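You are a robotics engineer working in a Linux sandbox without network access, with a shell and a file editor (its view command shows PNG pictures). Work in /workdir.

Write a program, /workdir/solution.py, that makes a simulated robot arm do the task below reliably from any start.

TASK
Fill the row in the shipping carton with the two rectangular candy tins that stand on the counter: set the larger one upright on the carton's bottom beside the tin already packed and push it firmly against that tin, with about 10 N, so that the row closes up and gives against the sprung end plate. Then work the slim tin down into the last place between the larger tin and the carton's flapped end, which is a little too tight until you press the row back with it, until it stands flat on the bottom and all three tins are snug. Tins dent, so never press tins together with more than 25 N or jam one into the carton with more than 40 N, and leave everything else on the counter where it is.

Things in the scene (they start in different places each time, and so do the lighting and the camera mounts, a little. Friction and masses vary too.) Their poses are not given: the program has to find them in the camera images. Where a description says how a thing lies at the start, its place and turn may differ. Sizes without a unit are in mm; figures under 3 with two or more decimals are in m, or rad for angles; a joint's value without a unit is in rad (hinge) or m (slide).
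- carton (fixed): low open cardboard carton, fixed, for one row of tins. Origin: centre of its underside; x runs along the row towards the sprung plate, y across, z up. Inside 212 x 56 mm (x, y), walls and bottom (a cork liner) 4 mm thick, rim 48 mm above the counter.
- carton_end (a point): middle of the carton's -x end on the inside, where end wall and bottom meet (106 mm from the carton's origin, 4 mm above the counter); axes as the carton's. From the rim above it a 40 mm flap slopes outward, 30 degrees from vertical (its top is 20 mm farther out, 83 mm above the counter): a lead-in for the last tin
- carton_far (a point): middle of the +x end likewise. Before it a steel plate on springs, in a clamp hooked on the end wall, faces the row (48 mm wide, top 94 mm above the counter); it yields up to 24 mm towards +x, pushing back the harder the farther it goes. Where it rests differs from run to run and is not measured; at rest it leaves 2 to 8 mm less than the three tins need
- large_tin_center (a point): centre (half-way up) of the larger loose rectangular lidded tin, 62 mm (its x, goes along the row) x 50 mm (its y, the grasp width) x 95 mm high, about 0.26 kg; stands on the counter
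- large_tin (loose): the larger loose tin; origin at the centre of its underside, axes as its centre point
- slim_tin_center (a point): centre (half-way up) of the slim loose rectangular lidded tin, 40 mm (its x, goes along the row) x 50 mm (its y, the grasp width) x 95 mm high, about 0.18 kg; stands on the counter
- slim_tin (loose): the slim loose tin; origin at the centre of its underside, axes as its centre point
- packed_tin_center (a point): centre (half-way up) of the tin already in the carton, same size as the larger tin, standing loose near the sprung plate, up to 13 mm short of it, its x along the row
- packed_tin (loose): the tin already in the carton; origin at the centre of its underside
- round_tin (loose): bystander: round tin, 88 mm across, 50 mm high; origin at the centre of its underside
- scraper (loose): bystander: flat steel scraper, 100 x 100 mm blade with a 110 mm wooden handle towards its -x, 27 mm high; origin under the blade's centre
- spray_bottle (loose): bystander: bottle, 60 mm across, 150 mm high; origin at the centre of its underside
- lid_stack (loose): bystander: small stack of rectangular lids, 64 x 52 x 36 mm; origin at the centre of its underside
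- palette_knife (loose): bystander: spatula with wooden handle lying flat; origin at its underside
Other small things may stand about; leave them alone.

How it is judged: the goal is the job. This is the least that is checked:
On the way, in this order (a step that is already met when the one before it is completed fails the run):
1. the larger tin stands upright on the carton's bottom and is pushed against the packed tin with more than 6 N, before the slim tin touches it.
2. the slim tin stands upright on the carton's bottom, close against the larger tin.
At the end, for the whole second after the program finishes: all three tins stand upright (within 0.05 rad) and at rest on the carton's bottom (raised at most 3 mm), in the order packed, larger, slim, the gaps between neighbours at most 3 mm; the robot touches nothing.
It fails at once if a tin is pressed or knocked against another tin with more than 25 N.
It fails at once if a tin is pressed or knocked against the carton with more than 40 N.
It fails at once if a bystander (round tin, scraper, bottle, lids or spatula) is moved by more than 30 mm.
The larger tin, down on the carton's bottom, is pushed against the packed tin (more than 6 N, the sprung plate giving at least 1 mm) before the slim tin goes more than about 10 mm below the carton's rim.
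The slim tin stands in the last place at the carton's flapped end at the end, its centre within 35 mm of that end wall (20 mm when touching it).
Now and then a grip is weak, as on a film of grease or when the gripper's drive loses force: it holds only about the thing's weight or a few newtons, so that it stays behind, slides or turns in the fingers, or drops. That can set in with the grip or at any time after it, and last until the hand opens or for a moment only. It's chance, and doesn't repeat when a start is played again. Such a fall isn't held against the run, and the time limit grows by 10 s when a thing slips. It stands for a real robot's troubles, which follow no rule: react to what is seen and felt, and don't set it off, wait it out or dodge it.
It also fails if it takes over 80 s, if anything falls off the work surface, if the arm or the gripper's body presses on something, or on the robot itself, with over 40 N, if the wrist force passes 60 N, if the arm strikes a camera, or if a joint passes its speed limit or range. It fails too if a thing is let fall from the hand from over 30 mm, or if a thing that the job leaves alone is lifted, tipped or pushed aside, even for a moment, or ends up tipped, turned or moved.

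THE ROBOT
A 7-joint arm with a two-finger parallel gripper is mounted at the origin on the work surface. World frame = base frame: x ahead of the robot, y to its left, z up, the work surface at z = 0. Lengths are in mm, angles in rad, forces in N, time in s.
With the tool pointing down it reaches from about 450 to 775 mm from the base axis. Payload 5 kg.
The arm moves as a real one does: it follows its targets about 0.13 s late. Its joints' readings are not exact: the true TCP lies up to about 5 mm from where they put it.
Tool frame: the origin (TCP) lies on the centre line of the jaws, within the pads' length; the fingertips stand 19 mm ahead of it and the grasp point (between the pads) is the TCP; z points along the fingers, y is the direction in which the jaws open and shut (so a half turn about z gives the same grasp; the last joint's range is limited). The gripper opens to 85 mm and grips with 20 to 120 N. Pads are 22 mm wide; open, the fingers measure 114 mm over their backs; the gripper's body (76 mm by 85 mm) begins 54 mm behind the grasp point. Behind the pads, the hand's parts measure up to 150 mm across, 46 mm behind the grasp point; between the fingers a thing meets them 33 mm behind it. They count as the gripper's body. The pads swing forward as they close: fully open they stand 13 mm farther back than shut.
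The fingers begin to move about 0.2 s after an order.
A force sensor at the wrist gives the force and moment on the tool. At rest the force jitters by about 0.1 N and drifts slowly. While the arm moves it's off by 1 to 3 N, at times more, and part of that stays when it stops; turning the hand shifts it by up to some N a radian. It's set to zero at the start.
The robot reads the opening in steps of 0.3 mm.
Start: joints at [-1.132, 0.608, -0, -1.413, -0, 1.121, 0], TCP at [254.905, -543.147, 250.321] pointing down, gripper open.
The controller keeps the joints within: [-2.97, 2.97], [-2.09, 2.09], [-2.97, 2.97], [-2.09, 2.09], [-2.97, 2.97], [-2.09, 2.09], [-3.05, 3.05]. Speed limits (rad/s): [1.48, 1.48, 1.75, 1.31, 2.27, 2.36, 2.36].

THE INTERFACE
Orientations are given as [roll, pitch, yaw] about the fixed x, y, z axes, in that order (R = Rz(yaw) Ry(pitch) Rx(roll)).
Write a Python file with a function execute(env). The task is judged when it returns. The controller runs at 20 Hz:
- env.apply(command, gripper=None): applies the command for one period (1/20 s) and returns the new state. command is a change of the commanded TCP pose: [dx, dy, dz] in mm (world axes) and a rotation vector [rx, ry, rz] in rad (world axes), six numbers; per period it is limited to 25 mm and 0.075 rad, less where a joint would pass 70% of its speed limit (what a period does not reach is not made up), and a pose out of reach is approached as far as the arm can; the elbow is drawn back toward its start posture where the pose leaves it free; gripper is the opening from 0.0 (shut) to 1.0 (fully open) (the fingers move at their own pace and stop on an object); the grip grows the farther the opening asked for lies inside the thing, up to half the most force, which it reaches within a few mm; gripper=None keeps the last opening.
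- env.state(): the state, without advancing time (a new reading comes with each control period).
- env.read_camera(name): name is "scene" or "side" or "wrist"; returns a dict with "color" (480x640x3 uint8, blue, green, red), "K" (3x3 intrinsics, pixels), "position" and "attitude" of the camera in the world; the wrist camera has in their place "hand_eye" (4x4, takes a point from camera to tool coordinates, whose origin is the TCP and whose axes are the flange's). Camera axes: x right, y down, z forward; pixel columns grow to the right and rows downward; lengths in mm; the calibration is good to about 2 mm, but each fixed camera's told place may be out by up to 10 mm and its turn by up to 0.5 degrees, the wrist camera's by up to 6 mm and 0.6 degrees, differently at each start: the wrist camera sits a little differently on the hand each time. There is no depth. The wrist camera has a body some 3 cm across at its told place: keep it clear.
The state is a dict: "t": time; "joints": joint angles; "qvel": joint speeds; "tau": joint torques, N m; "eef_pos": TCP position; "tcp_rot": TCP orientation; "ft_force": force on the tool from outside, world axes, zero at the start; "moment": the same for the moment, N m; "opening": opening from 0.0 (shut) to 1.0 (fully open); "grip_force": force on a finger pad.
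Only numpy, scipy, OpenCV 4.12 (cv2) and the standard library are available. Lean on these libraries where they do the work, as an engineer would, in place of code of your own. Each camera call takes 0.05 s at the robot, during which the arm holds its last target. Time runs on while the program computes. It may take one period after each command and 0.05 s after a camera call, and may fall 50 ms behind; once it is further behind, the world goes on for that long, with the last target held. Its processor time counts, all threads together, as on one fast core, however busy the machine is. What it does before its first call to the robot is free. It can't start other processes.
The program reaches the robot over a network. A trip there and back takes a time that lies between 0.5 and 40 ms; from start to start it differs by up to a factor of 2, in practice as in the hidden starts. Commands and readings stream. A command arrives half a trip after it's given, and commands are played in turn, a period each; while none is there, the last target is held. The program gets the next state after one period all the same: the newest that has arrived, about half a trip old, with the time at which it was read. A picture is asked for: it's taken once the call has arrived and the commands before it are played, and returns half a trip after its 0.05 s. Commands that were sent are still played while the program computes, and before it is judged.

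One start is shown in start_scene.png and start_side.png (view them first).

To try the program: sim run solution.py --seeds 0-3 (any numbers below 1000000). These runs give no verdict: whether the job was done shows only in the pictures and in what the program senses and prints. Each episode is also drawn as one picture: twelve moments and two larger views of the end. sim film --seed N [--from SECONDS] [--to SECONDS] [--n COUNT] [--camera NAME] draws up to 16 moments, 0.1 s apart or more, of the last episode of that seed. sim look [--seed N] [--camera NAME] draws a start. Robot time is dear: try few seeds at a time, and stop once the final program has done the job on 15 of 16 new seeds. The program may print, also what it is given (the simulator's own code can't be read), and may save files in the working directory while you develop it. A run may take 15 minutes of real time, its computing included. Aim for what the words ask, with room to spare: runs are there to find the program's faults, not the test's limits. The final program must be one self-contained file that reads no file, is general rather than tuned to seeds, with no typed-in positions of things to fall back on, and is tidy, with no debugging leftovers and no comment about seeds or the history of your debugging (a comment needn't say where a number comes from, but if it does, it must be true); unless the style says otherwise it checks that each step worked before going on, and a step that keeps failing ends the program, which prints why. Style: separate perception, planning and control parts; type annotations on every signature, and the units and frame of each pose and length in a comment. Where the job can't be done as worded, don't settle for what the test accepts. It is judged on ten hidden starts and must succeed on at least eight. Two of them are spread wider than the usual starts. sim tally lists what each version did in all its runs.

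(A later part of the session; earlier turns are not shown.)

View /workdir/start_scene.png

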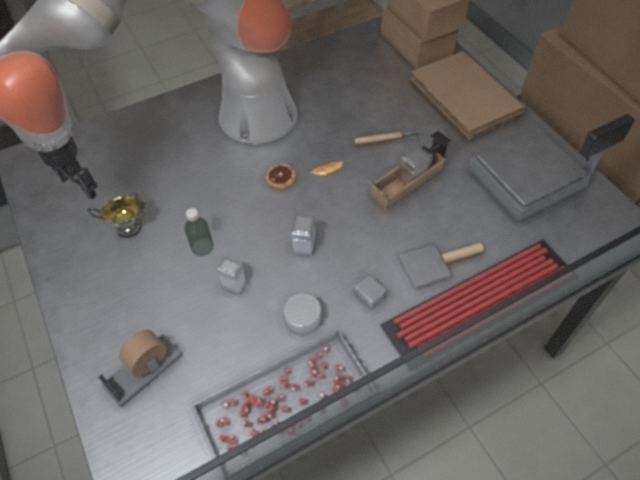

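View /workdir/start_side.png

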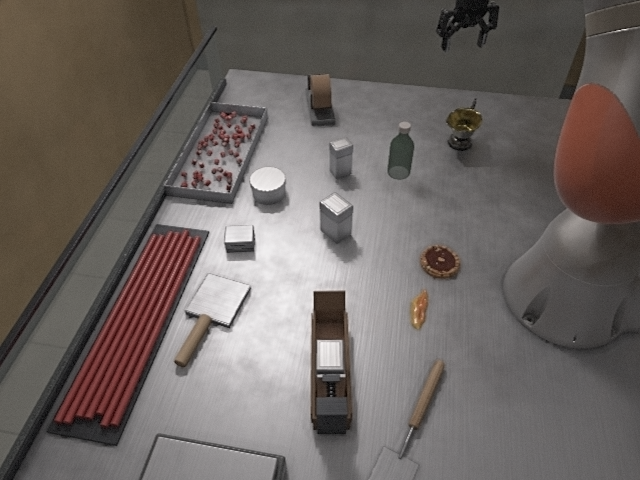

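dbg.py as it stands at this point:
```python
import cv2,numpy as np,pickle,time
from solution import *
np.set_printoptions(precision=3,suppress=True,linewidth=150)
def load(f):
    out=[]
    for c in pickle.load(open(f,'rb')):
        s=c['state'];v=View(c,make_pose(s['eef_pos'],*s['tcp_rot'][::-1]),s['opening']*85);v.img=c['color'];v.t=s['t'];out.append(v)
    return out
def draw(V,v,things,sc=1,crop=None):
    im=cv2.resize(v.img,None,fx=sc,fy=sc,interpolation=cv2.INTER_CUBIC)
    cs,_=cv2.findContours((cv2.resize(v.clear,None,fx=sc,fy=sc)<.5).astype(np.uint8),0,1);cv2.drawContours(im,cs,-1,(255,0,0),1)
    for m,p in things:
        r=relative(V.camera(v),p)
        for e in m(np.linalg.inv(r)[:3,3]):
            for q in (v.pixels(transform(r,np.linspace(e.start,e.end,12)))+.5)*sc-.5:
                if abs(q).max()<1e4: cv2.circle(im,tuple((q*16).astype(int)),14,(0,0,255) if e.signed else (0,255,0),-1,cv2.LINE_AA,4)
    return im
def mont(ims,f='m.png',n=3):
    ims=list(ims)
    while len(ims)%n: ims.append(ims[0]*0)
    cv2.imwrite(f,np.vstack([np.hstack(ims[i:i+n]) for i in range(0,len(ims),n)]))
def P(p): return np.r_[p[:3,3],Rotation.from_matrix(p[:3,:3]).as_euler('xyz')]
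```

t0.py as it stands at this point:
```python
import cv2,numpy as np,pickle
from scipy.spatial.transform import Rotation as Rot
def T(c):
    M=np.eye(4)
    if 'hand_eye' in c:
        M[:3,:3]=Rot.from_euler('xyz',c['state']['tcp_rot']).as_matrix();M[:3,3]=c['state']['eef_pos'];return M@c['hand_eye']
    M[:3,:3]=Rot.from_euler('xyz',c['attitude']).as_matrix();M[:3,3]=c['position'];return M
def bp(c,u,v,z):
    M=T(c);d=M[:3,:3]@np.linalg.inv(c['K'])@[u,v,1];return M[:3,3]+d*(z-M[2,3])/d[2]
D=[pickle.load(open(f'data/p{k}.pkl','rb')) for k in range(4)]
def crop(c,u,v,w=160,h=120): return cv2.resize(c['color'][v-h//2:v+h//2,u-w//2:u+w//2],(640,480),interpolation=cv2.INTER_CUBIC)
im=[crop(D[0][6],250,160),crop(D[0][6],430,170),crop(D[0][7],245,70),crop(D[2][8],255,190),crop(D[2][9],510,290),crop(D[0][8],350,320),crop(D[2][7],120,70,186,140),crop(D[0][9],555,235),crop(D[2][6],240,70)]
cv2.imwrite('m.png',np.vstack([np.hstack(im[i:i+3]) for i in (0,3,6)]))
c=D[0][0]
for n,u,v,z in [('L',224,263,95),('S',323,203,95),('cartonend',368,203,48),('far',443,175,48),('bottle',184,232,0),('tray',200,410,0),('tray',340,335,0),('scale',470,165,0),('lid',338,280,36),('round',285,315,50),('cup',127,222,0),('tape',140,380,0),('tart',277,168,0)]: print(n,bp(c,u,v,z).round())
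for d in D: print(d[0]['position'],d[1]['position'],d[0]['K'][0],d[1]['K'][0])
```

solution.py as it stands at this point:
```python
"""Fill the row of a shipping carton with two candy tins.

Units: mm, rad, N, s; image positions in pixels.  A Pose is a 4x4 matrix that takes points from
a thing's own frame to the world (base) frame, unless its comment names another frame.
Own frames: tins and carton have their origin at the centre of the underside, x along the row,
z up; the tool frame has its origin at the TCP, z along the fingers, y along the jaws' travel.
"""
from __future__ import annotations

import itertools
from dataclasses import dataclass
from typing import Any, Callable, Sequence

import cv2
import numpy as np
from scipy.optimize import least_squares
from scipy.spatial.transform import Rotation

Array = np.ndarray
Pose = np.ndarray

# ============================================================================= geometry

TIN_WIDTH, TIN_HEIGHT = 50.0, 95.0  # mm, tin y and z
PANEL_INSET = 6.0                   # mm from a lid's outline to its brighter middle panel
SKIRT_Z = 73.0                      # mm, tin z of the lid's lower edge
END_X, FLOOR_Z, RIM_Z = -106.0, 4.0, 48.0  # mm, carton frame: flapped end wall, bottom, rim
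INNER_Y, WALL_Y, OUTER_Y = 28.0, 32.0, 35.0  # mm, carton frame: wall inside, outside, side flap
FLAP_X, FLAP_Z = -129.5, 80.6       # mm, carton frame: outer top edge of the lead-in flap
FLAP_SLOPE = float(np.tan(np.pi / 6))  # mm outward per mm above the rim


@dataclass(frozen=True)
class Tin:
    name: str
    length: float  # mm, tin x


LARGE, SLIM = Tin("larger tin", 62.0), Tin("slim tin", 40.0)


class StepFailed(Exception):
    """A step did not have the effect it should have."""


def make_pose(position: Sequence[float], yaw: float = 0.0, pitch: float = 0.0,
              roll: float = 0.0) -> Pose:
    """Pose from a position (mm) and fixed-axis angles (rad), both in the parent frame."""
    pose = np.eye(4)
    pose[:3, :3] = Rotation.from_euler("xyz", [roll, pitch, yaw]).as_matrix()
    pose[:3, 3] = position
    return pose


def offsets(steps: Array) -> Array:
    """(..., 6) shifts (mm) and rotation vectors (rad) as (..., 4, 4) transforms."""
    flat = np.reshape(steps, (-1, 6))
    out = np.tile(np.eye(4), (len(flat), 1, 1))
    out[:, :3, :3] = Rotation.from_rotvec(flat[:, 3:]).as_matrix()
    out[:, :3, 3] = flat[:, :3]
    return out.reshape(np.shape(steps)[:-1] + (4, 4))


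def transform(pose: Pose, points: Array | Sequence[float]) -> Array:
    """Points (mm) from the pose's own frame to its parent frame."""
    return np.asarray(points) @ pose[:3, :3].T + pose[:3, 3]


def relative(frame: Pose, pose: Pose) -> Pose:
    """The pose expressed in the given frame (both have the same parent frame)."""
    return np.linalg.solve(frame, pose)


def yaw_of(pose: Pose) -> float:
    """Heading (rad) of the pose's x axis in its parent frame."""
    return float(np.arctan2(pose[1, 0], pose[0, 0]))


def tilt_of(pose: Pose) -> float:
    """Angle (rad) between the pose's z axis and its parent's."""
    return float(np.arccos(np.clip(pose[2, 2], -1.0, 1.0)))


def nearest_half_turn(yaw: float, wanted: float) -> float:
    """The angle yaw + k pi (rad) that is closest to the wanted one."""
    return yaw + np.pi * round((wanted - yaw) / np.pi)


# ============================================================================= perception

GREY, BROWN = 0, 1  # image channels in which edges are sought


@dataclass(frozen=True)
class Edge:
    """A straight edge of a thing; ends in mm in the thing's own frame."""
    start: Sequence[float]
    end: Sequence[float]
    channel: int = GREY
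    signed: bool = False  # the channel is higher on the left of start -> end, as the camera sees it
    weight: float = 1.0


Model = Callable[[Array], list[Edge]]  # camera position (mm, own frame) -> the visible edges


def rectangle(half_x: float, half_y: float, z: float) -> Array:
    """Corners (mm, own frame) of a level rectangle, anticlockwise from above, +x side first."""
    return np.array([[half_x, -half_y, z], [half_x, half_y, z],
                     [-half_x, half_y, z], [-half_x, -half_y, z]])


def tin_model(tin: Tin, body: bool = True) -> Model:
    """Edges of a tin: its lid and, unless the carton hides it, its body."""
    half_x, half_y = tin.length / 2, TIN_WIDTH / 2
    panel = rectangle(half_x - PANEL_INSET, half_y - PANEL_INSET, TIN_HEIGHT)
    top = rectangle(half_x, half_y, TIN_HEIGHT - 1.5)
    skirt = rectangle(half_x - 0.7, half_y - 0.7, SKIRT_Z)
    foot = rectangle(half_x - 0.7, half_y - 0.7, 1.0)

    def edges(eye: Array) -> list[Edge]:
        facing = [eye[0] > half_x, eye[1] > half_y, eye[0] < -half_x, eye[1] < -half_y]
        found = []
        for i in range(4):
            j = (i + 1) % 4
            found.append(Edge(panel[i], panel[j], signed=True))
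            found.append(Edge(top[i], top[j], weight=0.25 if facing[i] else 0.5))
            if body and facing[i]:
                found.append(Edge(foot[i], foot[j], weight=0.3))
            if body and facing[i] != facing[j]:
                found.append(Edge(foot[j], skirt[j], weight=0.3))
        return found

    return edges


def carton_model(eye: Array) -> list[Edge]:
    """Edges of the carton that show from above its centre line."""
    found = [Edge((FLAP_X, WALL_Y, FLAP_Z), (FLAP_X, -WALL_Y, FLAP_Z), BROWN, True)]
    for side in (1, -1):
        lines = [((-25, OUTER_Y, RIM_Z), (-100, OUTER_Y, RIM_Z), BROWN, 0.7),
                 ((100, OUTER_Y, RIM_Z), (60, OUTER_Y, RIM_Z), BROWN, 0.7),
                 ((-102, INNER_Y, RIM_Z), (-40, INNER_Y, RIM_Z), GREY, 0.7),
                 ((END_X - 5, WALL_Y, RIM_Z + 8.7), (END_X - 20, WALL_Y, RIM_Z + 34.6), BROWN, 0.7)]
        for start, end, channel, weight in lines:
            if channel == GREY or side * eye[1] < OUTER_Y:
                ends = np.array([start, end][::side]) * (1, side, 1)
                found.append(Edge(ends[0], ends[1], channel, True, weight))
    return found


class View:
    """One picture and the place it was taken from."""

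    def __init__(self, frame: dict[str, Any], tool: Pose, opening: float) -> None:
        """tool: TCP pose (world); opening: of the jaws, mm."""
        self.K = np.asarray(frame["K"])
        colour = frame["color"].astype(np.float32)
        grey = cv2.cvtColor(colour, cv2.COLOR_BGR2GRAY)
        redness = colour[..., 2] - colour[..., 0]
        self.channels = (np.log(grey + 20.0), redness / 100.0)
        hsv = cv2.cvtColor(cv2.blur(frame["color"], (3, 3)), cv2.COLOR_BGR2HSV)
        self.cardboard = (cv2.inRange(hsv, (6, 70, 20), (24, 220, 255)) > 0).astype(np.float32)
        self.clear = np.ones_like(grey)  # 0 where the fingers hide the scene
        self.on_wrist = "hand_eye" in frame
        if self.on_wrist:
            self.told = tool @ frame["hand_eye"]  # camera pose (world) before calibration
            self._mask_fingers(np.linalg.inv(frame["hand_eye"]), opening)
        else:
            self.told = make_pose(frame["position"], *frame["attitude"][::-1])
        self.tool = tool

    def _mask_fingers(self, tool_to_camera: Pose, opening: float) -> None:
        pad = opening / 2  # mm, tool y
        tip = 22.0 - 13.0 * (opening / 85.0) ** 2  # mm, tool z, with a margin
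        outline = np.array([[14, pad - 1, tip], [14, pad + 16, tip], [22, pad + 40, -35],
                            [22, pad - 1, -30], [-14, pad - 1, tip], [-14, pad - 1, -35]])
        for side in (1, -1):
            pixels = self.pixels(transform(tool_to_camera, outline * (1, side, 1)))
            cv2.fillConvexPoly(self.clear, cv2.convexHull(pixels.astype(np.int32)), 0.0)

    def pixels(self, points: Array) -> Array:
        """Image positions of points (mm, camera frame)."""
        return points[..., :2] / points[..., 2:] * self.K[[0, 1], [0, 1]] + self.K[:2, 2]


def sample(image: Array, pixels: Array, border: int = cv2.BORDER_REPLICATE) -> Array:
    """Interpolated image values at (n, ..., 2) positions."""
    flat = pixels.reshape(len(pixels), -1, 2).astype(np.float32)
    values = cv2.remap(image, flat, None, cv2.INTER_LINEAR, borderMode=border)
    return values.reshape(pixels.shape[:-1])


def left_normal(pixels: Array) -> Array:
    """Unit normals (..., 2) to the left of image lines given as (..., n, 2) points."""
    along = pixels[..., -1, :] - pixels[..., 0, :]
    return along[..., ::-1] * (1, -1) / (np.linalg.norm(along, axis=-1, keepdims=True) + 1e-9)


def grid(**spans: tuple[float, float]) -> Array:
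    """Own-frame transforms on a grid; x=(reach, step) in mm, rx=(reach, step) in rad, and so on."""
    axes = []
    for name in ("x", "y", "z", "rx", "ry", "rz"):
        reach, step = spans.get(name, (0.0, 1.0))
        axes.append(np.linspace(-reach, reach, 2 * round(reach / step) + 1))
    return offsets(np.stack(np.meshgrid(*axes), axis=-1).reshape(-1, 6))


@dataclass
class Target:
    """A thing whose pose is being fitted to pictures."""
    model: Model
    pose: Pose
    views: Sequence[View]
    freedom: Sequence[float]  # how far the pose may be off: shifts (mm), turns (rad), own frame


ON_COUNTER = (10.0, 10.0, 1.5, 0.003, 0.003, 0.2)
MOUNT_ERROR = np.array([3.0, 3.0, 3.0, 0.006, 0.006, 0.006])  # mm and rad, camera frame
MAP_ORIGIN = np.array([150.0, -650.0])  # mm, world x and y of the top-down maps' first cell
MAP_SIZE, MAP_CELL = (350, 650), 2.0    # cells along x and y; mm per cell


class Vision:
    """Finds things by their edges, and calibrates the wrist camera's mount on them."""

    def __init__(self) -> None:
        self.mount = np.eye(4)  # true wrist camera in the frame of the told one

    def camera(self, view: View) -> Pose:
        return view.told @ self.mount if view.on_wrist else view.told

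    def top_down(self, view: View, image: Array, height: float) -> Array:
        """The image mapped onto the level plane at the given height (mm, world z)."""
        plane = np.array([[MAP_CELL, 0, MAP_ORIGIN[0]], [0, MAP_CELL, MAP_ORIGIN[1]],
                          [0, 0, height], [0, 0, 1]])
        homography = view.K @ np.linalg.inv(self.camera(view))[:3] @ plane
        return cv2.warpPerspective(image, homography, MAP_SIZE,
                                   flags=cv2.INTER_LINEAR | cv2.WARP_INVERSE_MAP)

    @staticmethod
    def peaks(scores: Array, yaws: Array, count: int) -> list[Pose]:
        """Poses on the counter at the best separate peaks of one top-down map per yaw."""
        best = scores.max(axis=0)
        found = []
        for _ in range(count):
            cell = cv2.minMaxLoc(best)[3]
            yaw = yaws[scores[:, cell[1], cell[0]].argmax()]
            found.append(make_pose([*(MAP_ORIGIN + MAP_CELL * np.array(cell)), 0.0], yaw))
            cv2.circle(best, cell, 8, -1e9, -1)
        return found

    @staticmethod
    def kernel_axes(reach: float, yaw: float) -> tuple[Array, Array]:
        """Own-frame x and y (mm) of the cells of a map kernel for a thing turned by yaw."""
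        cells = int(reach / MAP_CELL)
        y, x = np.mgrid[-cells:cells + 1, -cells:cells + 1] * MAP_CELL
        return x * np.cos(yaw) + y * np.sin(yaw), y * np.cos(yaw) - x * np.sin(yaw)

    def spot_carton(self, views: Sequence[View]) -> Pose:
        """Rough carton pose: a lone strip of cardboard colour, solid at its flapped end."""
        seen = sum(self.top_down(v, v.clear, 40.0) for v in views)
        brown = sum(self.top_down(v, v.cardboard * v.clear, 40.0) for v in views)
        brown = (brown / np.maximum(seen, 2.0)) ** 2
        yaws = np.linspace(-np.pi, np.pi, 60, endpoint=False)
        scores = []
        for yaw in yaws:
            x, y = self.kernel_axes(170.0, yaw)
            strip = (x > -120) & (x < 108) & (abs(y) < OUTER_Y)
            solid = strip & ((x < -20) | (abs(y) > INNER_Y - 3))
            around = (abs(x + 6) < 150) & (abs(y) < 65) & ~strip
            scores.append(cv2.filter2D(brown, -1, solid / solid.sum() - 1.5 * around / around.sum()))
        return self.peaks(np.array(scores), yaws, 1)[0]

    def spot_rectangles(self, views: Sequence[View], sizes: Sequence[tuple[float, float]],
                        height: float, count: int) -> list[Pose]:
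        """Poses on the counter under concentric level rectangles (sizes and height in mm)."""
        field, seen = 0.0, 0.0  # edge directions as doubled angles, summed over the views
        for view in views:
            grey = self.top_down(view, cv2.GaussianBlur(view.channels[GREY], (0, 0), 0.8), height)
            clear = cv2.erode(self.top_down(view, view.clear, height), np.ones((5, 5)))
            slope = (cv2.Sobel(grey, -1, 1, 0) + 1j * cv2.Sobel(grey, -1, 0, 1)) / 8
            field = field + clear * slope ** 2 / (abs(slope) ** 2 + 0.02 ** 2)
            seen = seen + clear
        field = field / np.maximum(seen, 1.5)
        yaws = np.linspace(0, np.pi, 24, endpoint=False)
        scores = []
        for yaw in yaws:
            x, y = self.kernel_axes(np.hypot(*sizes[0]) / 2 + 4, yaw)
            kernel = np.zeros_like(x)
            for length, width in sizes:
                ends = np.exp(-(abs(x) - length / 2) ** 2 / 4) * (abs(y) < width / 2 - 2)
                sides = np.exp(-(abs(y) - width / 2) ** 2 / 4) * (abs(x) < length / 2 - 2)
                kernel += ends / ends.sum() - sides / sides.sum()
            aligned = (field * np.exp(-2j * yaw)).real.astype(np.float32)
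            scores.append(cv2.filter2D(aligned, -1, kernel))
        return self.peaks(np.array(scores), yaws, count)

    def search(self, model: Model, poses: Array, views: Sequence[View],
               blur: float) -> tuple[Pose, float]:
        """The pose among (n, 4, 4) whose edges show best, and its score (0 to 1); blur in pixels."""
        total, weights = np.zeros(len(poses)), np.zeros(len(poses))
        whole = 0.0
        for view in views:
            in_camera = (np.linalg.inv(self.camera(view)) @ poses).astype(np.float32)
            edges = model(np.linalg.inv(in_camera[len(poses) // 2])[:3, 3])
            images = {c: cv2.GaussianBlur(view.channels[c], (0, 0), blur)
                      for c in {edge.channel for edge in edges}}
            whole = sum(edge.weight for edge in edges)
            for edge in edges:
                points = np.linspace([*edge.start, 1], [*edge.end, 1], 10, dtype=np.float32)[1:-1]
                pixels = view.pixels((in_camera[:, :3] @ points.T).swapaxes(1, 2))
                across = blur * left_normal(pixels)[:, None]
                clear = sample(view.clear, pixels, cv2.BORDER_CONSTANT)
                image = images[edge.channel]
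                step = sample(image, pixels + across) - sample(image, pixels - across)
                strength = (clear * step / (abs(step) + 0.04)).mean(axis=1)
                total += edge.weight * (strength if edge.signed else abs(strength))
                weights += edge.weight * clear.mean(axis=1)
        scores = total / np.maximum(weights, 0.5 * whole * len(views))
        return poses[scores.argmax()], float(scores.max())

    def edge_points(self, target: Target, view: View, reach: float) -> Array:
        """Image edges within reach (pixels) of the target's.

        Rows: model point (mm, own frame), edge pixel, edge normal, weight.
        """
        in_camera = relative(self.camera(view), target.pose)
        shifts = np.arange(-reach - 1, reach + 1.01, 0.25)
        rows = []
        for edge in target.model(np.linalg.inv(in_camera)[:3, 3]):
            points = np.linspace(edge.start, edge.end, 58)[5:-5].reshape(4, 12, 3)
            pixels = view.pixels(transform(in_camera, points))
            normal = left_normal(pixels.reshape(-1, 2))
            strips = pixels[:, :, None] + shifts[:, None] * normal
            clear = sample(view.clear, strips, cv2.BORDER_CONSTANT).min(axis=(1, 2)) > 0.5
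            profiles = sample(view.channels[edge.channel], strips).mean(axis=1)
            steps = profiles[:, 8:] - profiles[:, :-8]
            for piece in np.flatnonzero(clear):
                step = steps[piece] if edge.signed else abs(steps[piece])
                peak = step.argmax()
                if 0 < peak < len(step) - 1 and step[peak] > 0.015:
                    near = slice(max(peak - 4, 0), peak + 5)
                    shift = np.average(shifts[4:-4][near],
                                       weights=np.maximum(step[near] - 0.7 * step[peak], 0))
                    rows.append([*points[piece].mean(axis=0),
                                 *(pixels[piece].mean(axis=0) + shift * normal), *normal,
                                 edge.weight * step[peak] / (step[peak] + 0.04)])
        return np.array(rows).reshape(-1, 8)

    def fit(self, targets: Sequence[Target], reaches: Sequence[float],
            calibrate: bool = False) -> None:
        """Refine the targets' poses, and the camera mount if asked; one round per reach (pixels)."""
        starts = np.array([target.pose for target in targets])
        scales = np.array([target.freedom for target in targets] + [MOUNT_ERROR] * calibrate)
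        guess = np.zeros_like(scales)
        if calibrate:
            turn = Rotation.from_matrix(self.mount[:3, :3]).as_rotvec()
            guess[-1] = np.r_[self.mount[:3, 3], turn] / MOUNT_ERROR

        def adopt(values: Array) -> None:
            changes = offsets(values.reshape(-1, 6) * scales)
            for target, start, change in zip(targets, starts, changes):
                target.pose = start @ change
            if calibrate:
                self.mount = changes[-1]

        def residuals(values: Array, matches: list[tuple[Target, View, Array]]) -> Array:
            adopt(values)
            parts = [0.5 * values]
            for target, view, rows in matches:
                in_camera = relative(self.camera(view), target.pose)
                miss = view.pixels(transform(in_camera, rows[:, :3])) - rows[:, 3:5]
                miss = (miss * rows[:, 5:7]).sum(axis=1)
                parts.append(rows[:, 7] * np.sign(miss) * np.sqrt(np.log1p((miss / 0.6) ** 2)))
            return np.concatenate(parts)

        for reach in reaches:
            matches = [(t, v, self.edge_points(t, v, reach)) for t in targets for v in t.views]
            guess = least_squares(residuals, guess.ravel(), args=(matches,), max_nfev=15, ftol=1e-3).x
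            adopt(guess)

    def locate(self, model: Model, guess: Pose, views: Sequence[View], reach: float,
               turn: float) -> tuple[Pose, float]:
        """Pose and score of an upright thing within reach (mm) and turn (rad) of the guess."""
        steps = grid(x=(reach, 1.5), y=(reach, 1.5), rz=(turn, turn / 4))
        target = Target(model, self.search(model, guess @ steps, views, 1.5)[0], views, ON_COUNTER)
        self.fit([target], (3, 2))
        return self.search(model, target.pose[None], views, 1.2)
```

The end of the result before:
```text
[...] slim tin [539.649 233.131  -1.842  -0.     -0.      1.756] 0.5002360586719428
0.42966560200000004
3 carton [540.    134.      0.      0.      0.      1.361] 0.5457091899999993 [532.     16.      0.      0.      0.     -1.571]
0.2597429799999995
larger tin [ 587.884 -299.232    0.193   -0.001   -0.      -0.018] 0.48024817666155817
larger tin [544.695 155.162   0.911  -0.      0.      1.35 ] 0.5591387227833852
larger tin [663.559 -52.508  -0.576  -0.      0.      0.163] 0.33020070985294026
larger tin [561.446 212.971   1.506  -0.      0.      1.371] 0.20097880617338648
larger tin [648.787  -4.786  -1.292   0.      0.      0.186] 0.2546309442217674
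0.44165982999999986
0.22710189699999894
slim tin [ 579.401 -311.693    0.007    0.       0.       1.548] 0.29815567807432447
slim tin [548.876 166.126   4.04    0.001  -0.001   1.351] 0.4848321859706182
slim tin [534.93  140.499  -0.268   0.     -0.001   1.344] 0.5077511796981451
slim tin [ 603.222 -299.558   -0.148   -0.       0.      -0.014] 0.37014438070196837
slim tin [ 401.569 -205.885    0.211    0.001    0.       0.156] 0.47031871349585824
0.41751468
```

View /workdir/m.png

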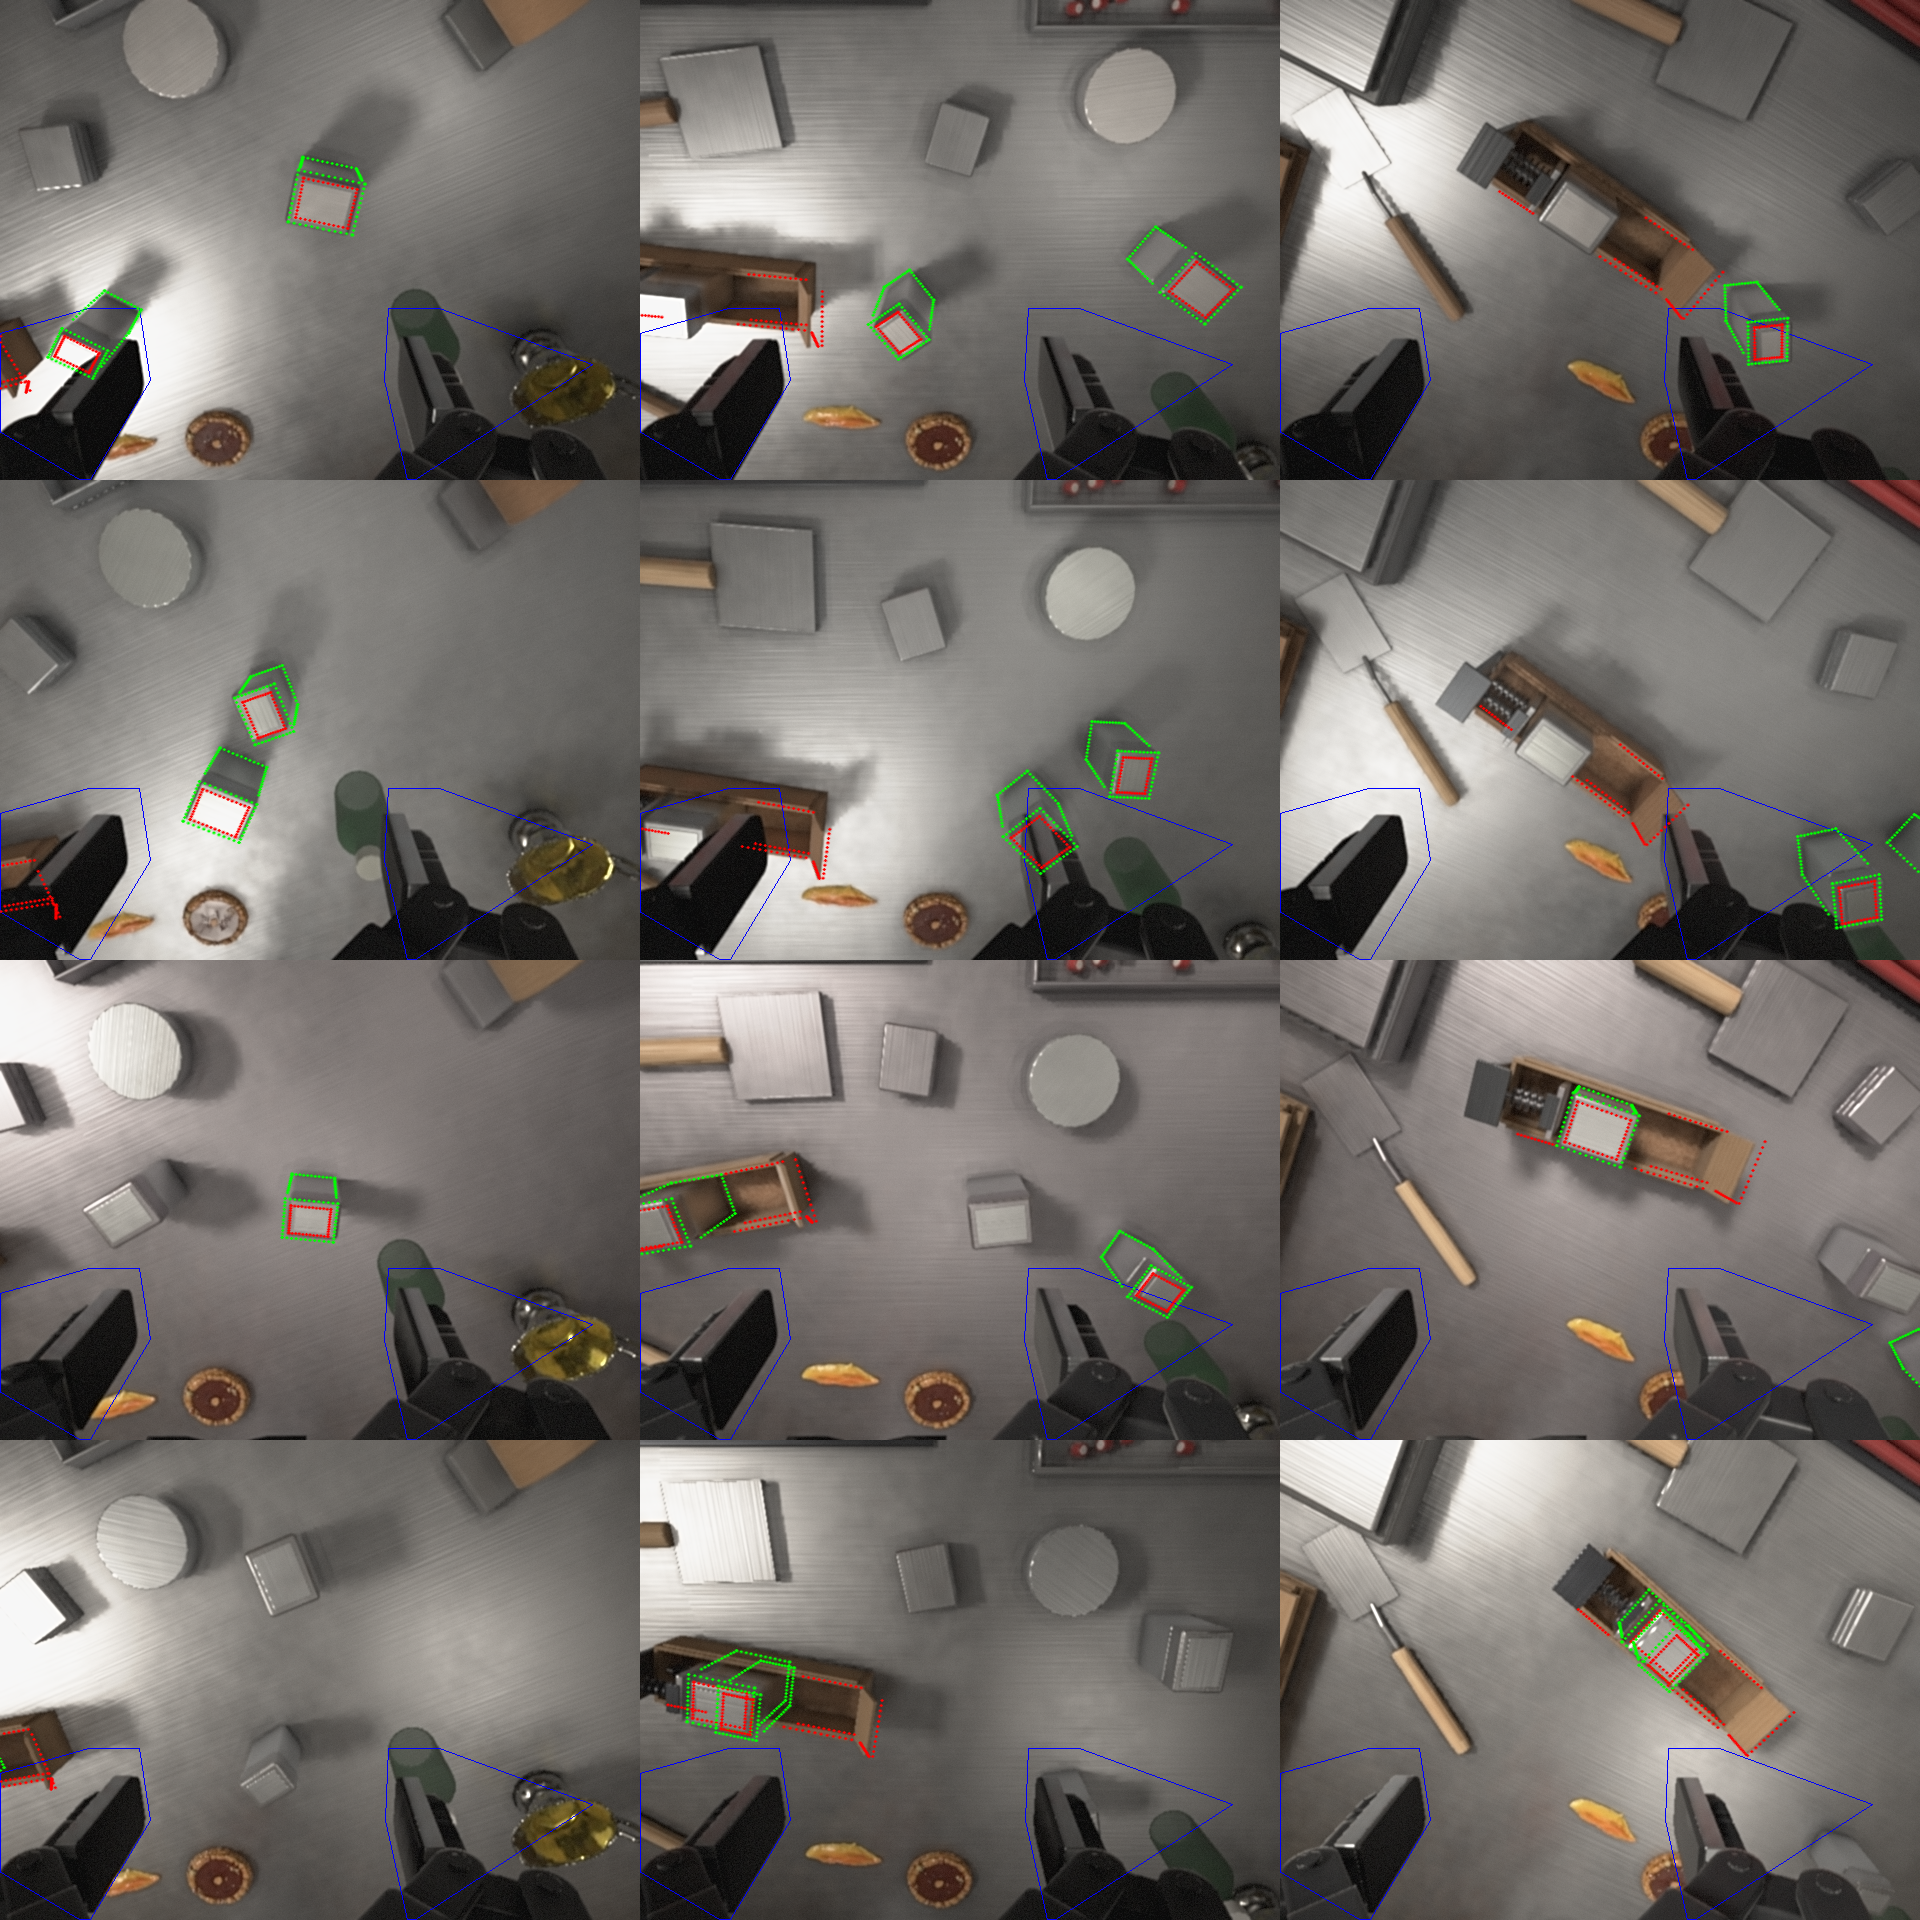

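```bash
cd /workdir; python3 - <<'E'
s=open('part1.py').read()
a=s.index("        tip = 22.0");b=s.index("        for side in (1, -1):\n            pixels")
s=s[:a]+'''        tip = 19.0 - 13.0 * (opening / 85.0) ** 2  # mm, tool z
        outline = np.array([[15, pad - 2, tip], [15, pad + 12, tip], [23, pad + 38, -55],
                            [23, pad - 14, -55], [-12, pad - 2, tip]])
'''+s[b:]
open('part1.py','w').write(s)
E
cat part0.py part1.py > solution.py
cat > t2.py <<'E'
from dbg import *
import solution as S
cv2.setNumThreads(1)
ims=[];ms=[];res={}
for k in range(4):
    vs=load(f'data/p{k}.pkl');V=Vision()
    ms+=[cv2.resize((v.img*(0.3+0.7*v.cardboard[...,None])).astype(np.uint8),None,fx=.75,fy=.75) for v in (vs[0],vs[1],vs[3],vs[4])]
    c=V.spot_carton(vs[:5]);t=time.process_time()
    c=V.search(carton_model,c@grid(x=(20,2),y=(10,2),rz=(.1,.02)),vs[5:8],3)[0]
    T=[Target(carton_model,c,vs[5:8],ON_COUNTER)]
    p=V.search(tin_model(LARGE,False),c@make_pose([16,0,4])@grid(x=(16,1.5),y=(6,1.5),rz=(.06,.03)),vs[5:8],2.5)[0]
    T.append(Target(tin_model(LARGE,False),p,vs[4:8],ON_COUNTER))
    for tin in (LARGE,SLIM):
        cs=V.spot_rectangles(vs[2:5],[(tin.length-1,49),(tin.length-12,38)],95,6)
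        r=[V.locate(tin_model(tin),g,vs[2:5],6,.12) for g in cs if all(np.linalg.norm((g-x.pose)[:2,3])>45 for x in T)]
        T.append(Target(tin_model(tin),max(r,key=lambda a:a[1])[0],vs[2:4]+vs[8:],ON_COUNTER))
    t=time.process_time();V.fit(T,(8,5,3,2),True);print(k,P(V.mount),time.process_time()-t,[P(x.pose) for x in T],P(relative(T[0].pose,T[1].pose)))
    for i,x in enumerate(T):
        for v in x.views:
            rows=V.edge_points(x,v,3);ic=relative(V.camera(v),x.pose);pc=transform(ic,rows[:,:3])
            m=((rows[:,3:5]-v.pixels(pc))*rows[:,5:7]).sum(1)*pc[:,2]/442
            for r,mm in zip(rows,m):
                key=(i,round(r[2])) if i and r[2]>80 else (i,'foot' if r[2]<2 else 'vert') if i else (0,'tip' if r[0]<-128 else abs(r[1]),r[0]>0)
                res.setdefault(key,[]).append(mm)
    if k in(1,3): ims+=[draw(V,v,[(x.model,x.pose) for x in T],1.5) for v in (vs[5],vs[7],vs[8])]
for k,v in res.items(): print(k,len(v),np.percentile(v,[25,50,75]))
mont(ims,n=2);mont(ms,'m0.png',4)
E
OMP_NUM_THREADS=1 python3 t2.py
```

View /workdir/m.png

View /workdir/m0.png

```text
0 [-4.733  2.569 14.767  0.005  0.009  0.015] 0.552324753 [array([494.227, 212.807,   5.445,  -0.   ,   0.   ,   1.44 ]), array([493.865, 222.487,   5.33 ,   0.   ,  -0.   ,   1.438]), array([ 515.329, -311.535,   -6.309,    0.   ,   -0.004,    0.929]), array([475.493, -20.191,   3.572,  -0.   ,   0.   ,   2.108])] [ 9.55   1.624 -0.114  0.    -0.    -0.002]
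1 [ 1.977  1.993  8.005  0.006 -0.007 -0.002] 0.4230973529999993 [array([434.371, 197.059,   1.641,  -0.   ,   0.   ,   1.404]), array([440.497, 213.218,   7.805,   0.001,  -0.001,   1.411]), array([ 437.383, -161.596,   -0.996,    0.001,   -0.001,    0.716]), array([ 511.646, -248.615,   -3.794,    0.002,   -0.001,    1.521])] [16.951 -3.354  6.17   0.002 -0.001  0.008]
2 [-1.117 -2.026  8.589 -0.007  0.002 -0.014] 0.511488827 [array([544.476, 214.34 ,   2.53 ,  -0.   ,   0.001,   1.772]), array([542.846, 227.485,   7.958,  -0.   ,  -0.002,   1.759]), array([ 544.209, -114.758,    2.499,   -0.   ,    0.001,    1.694]), array([ 470.176, -285.791,   -7.309,   -0.003,    0.   ,    2.652])] [13.203 -1.027  5.437 -0.    -0.003 -0.013]
3 [-1.349 -2.89   3.194 -0.004 -0.002 -0.005] 0.34607976299999965 [array([536.268, 130.768,   0.15 ,   0.001,  -0.001,   1.374]), array([544.694, 158.749,   5.829,   0.   ,   0.001,   1.349]), array([ 586.935, -296.667,   -3.403,   -0.002,    0.001,   -0.003]), array([ 407.424, -205.676,    2.786,    0.001,    0.   ,    0.208])] [29.093 -2.784  5.663 -0.001  0.001 -0.025]
(0, 'tip', np.False_) 17 [-0.023  0.003  0.14 ]
(0, np.float64(35.0), np.True_) 35 [-0.154 -0.005  0.155]
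(0, np.float64(32.0), np.False_) 34 [-0.098  0.402  1.416]
(0, np.float64(35.0), np.False_) 39 [-0.486 -0.192 -0.016]
(0, np.float64(28.0), np.False_) 52 [-0.701 -0.235  0.059]
(1, 95) 209 [-0.528 -0.173  0.007]
(1, 94) 172 [-0.625  0.324  1.034]
(2, 95) 174 [-0.499 -0.127  0.1  ]
(2, 94) 132 [-0.175  0.898  1.664]
(2, 'vert') 76 [-0.839  0.405  1.526]
(2, 'foot') 70 [-1.291 -0.02   1.51 ]
(3, 'foot') 65 [-0.963  0.366  1.283]
(3, 95) 142 [-0.77  -0.106  0.233]
(3, 94) 109 [-0.594  0.199  1.447]
(3, 'vert') 67 [-1.13  -0.106  1.18 ]
```

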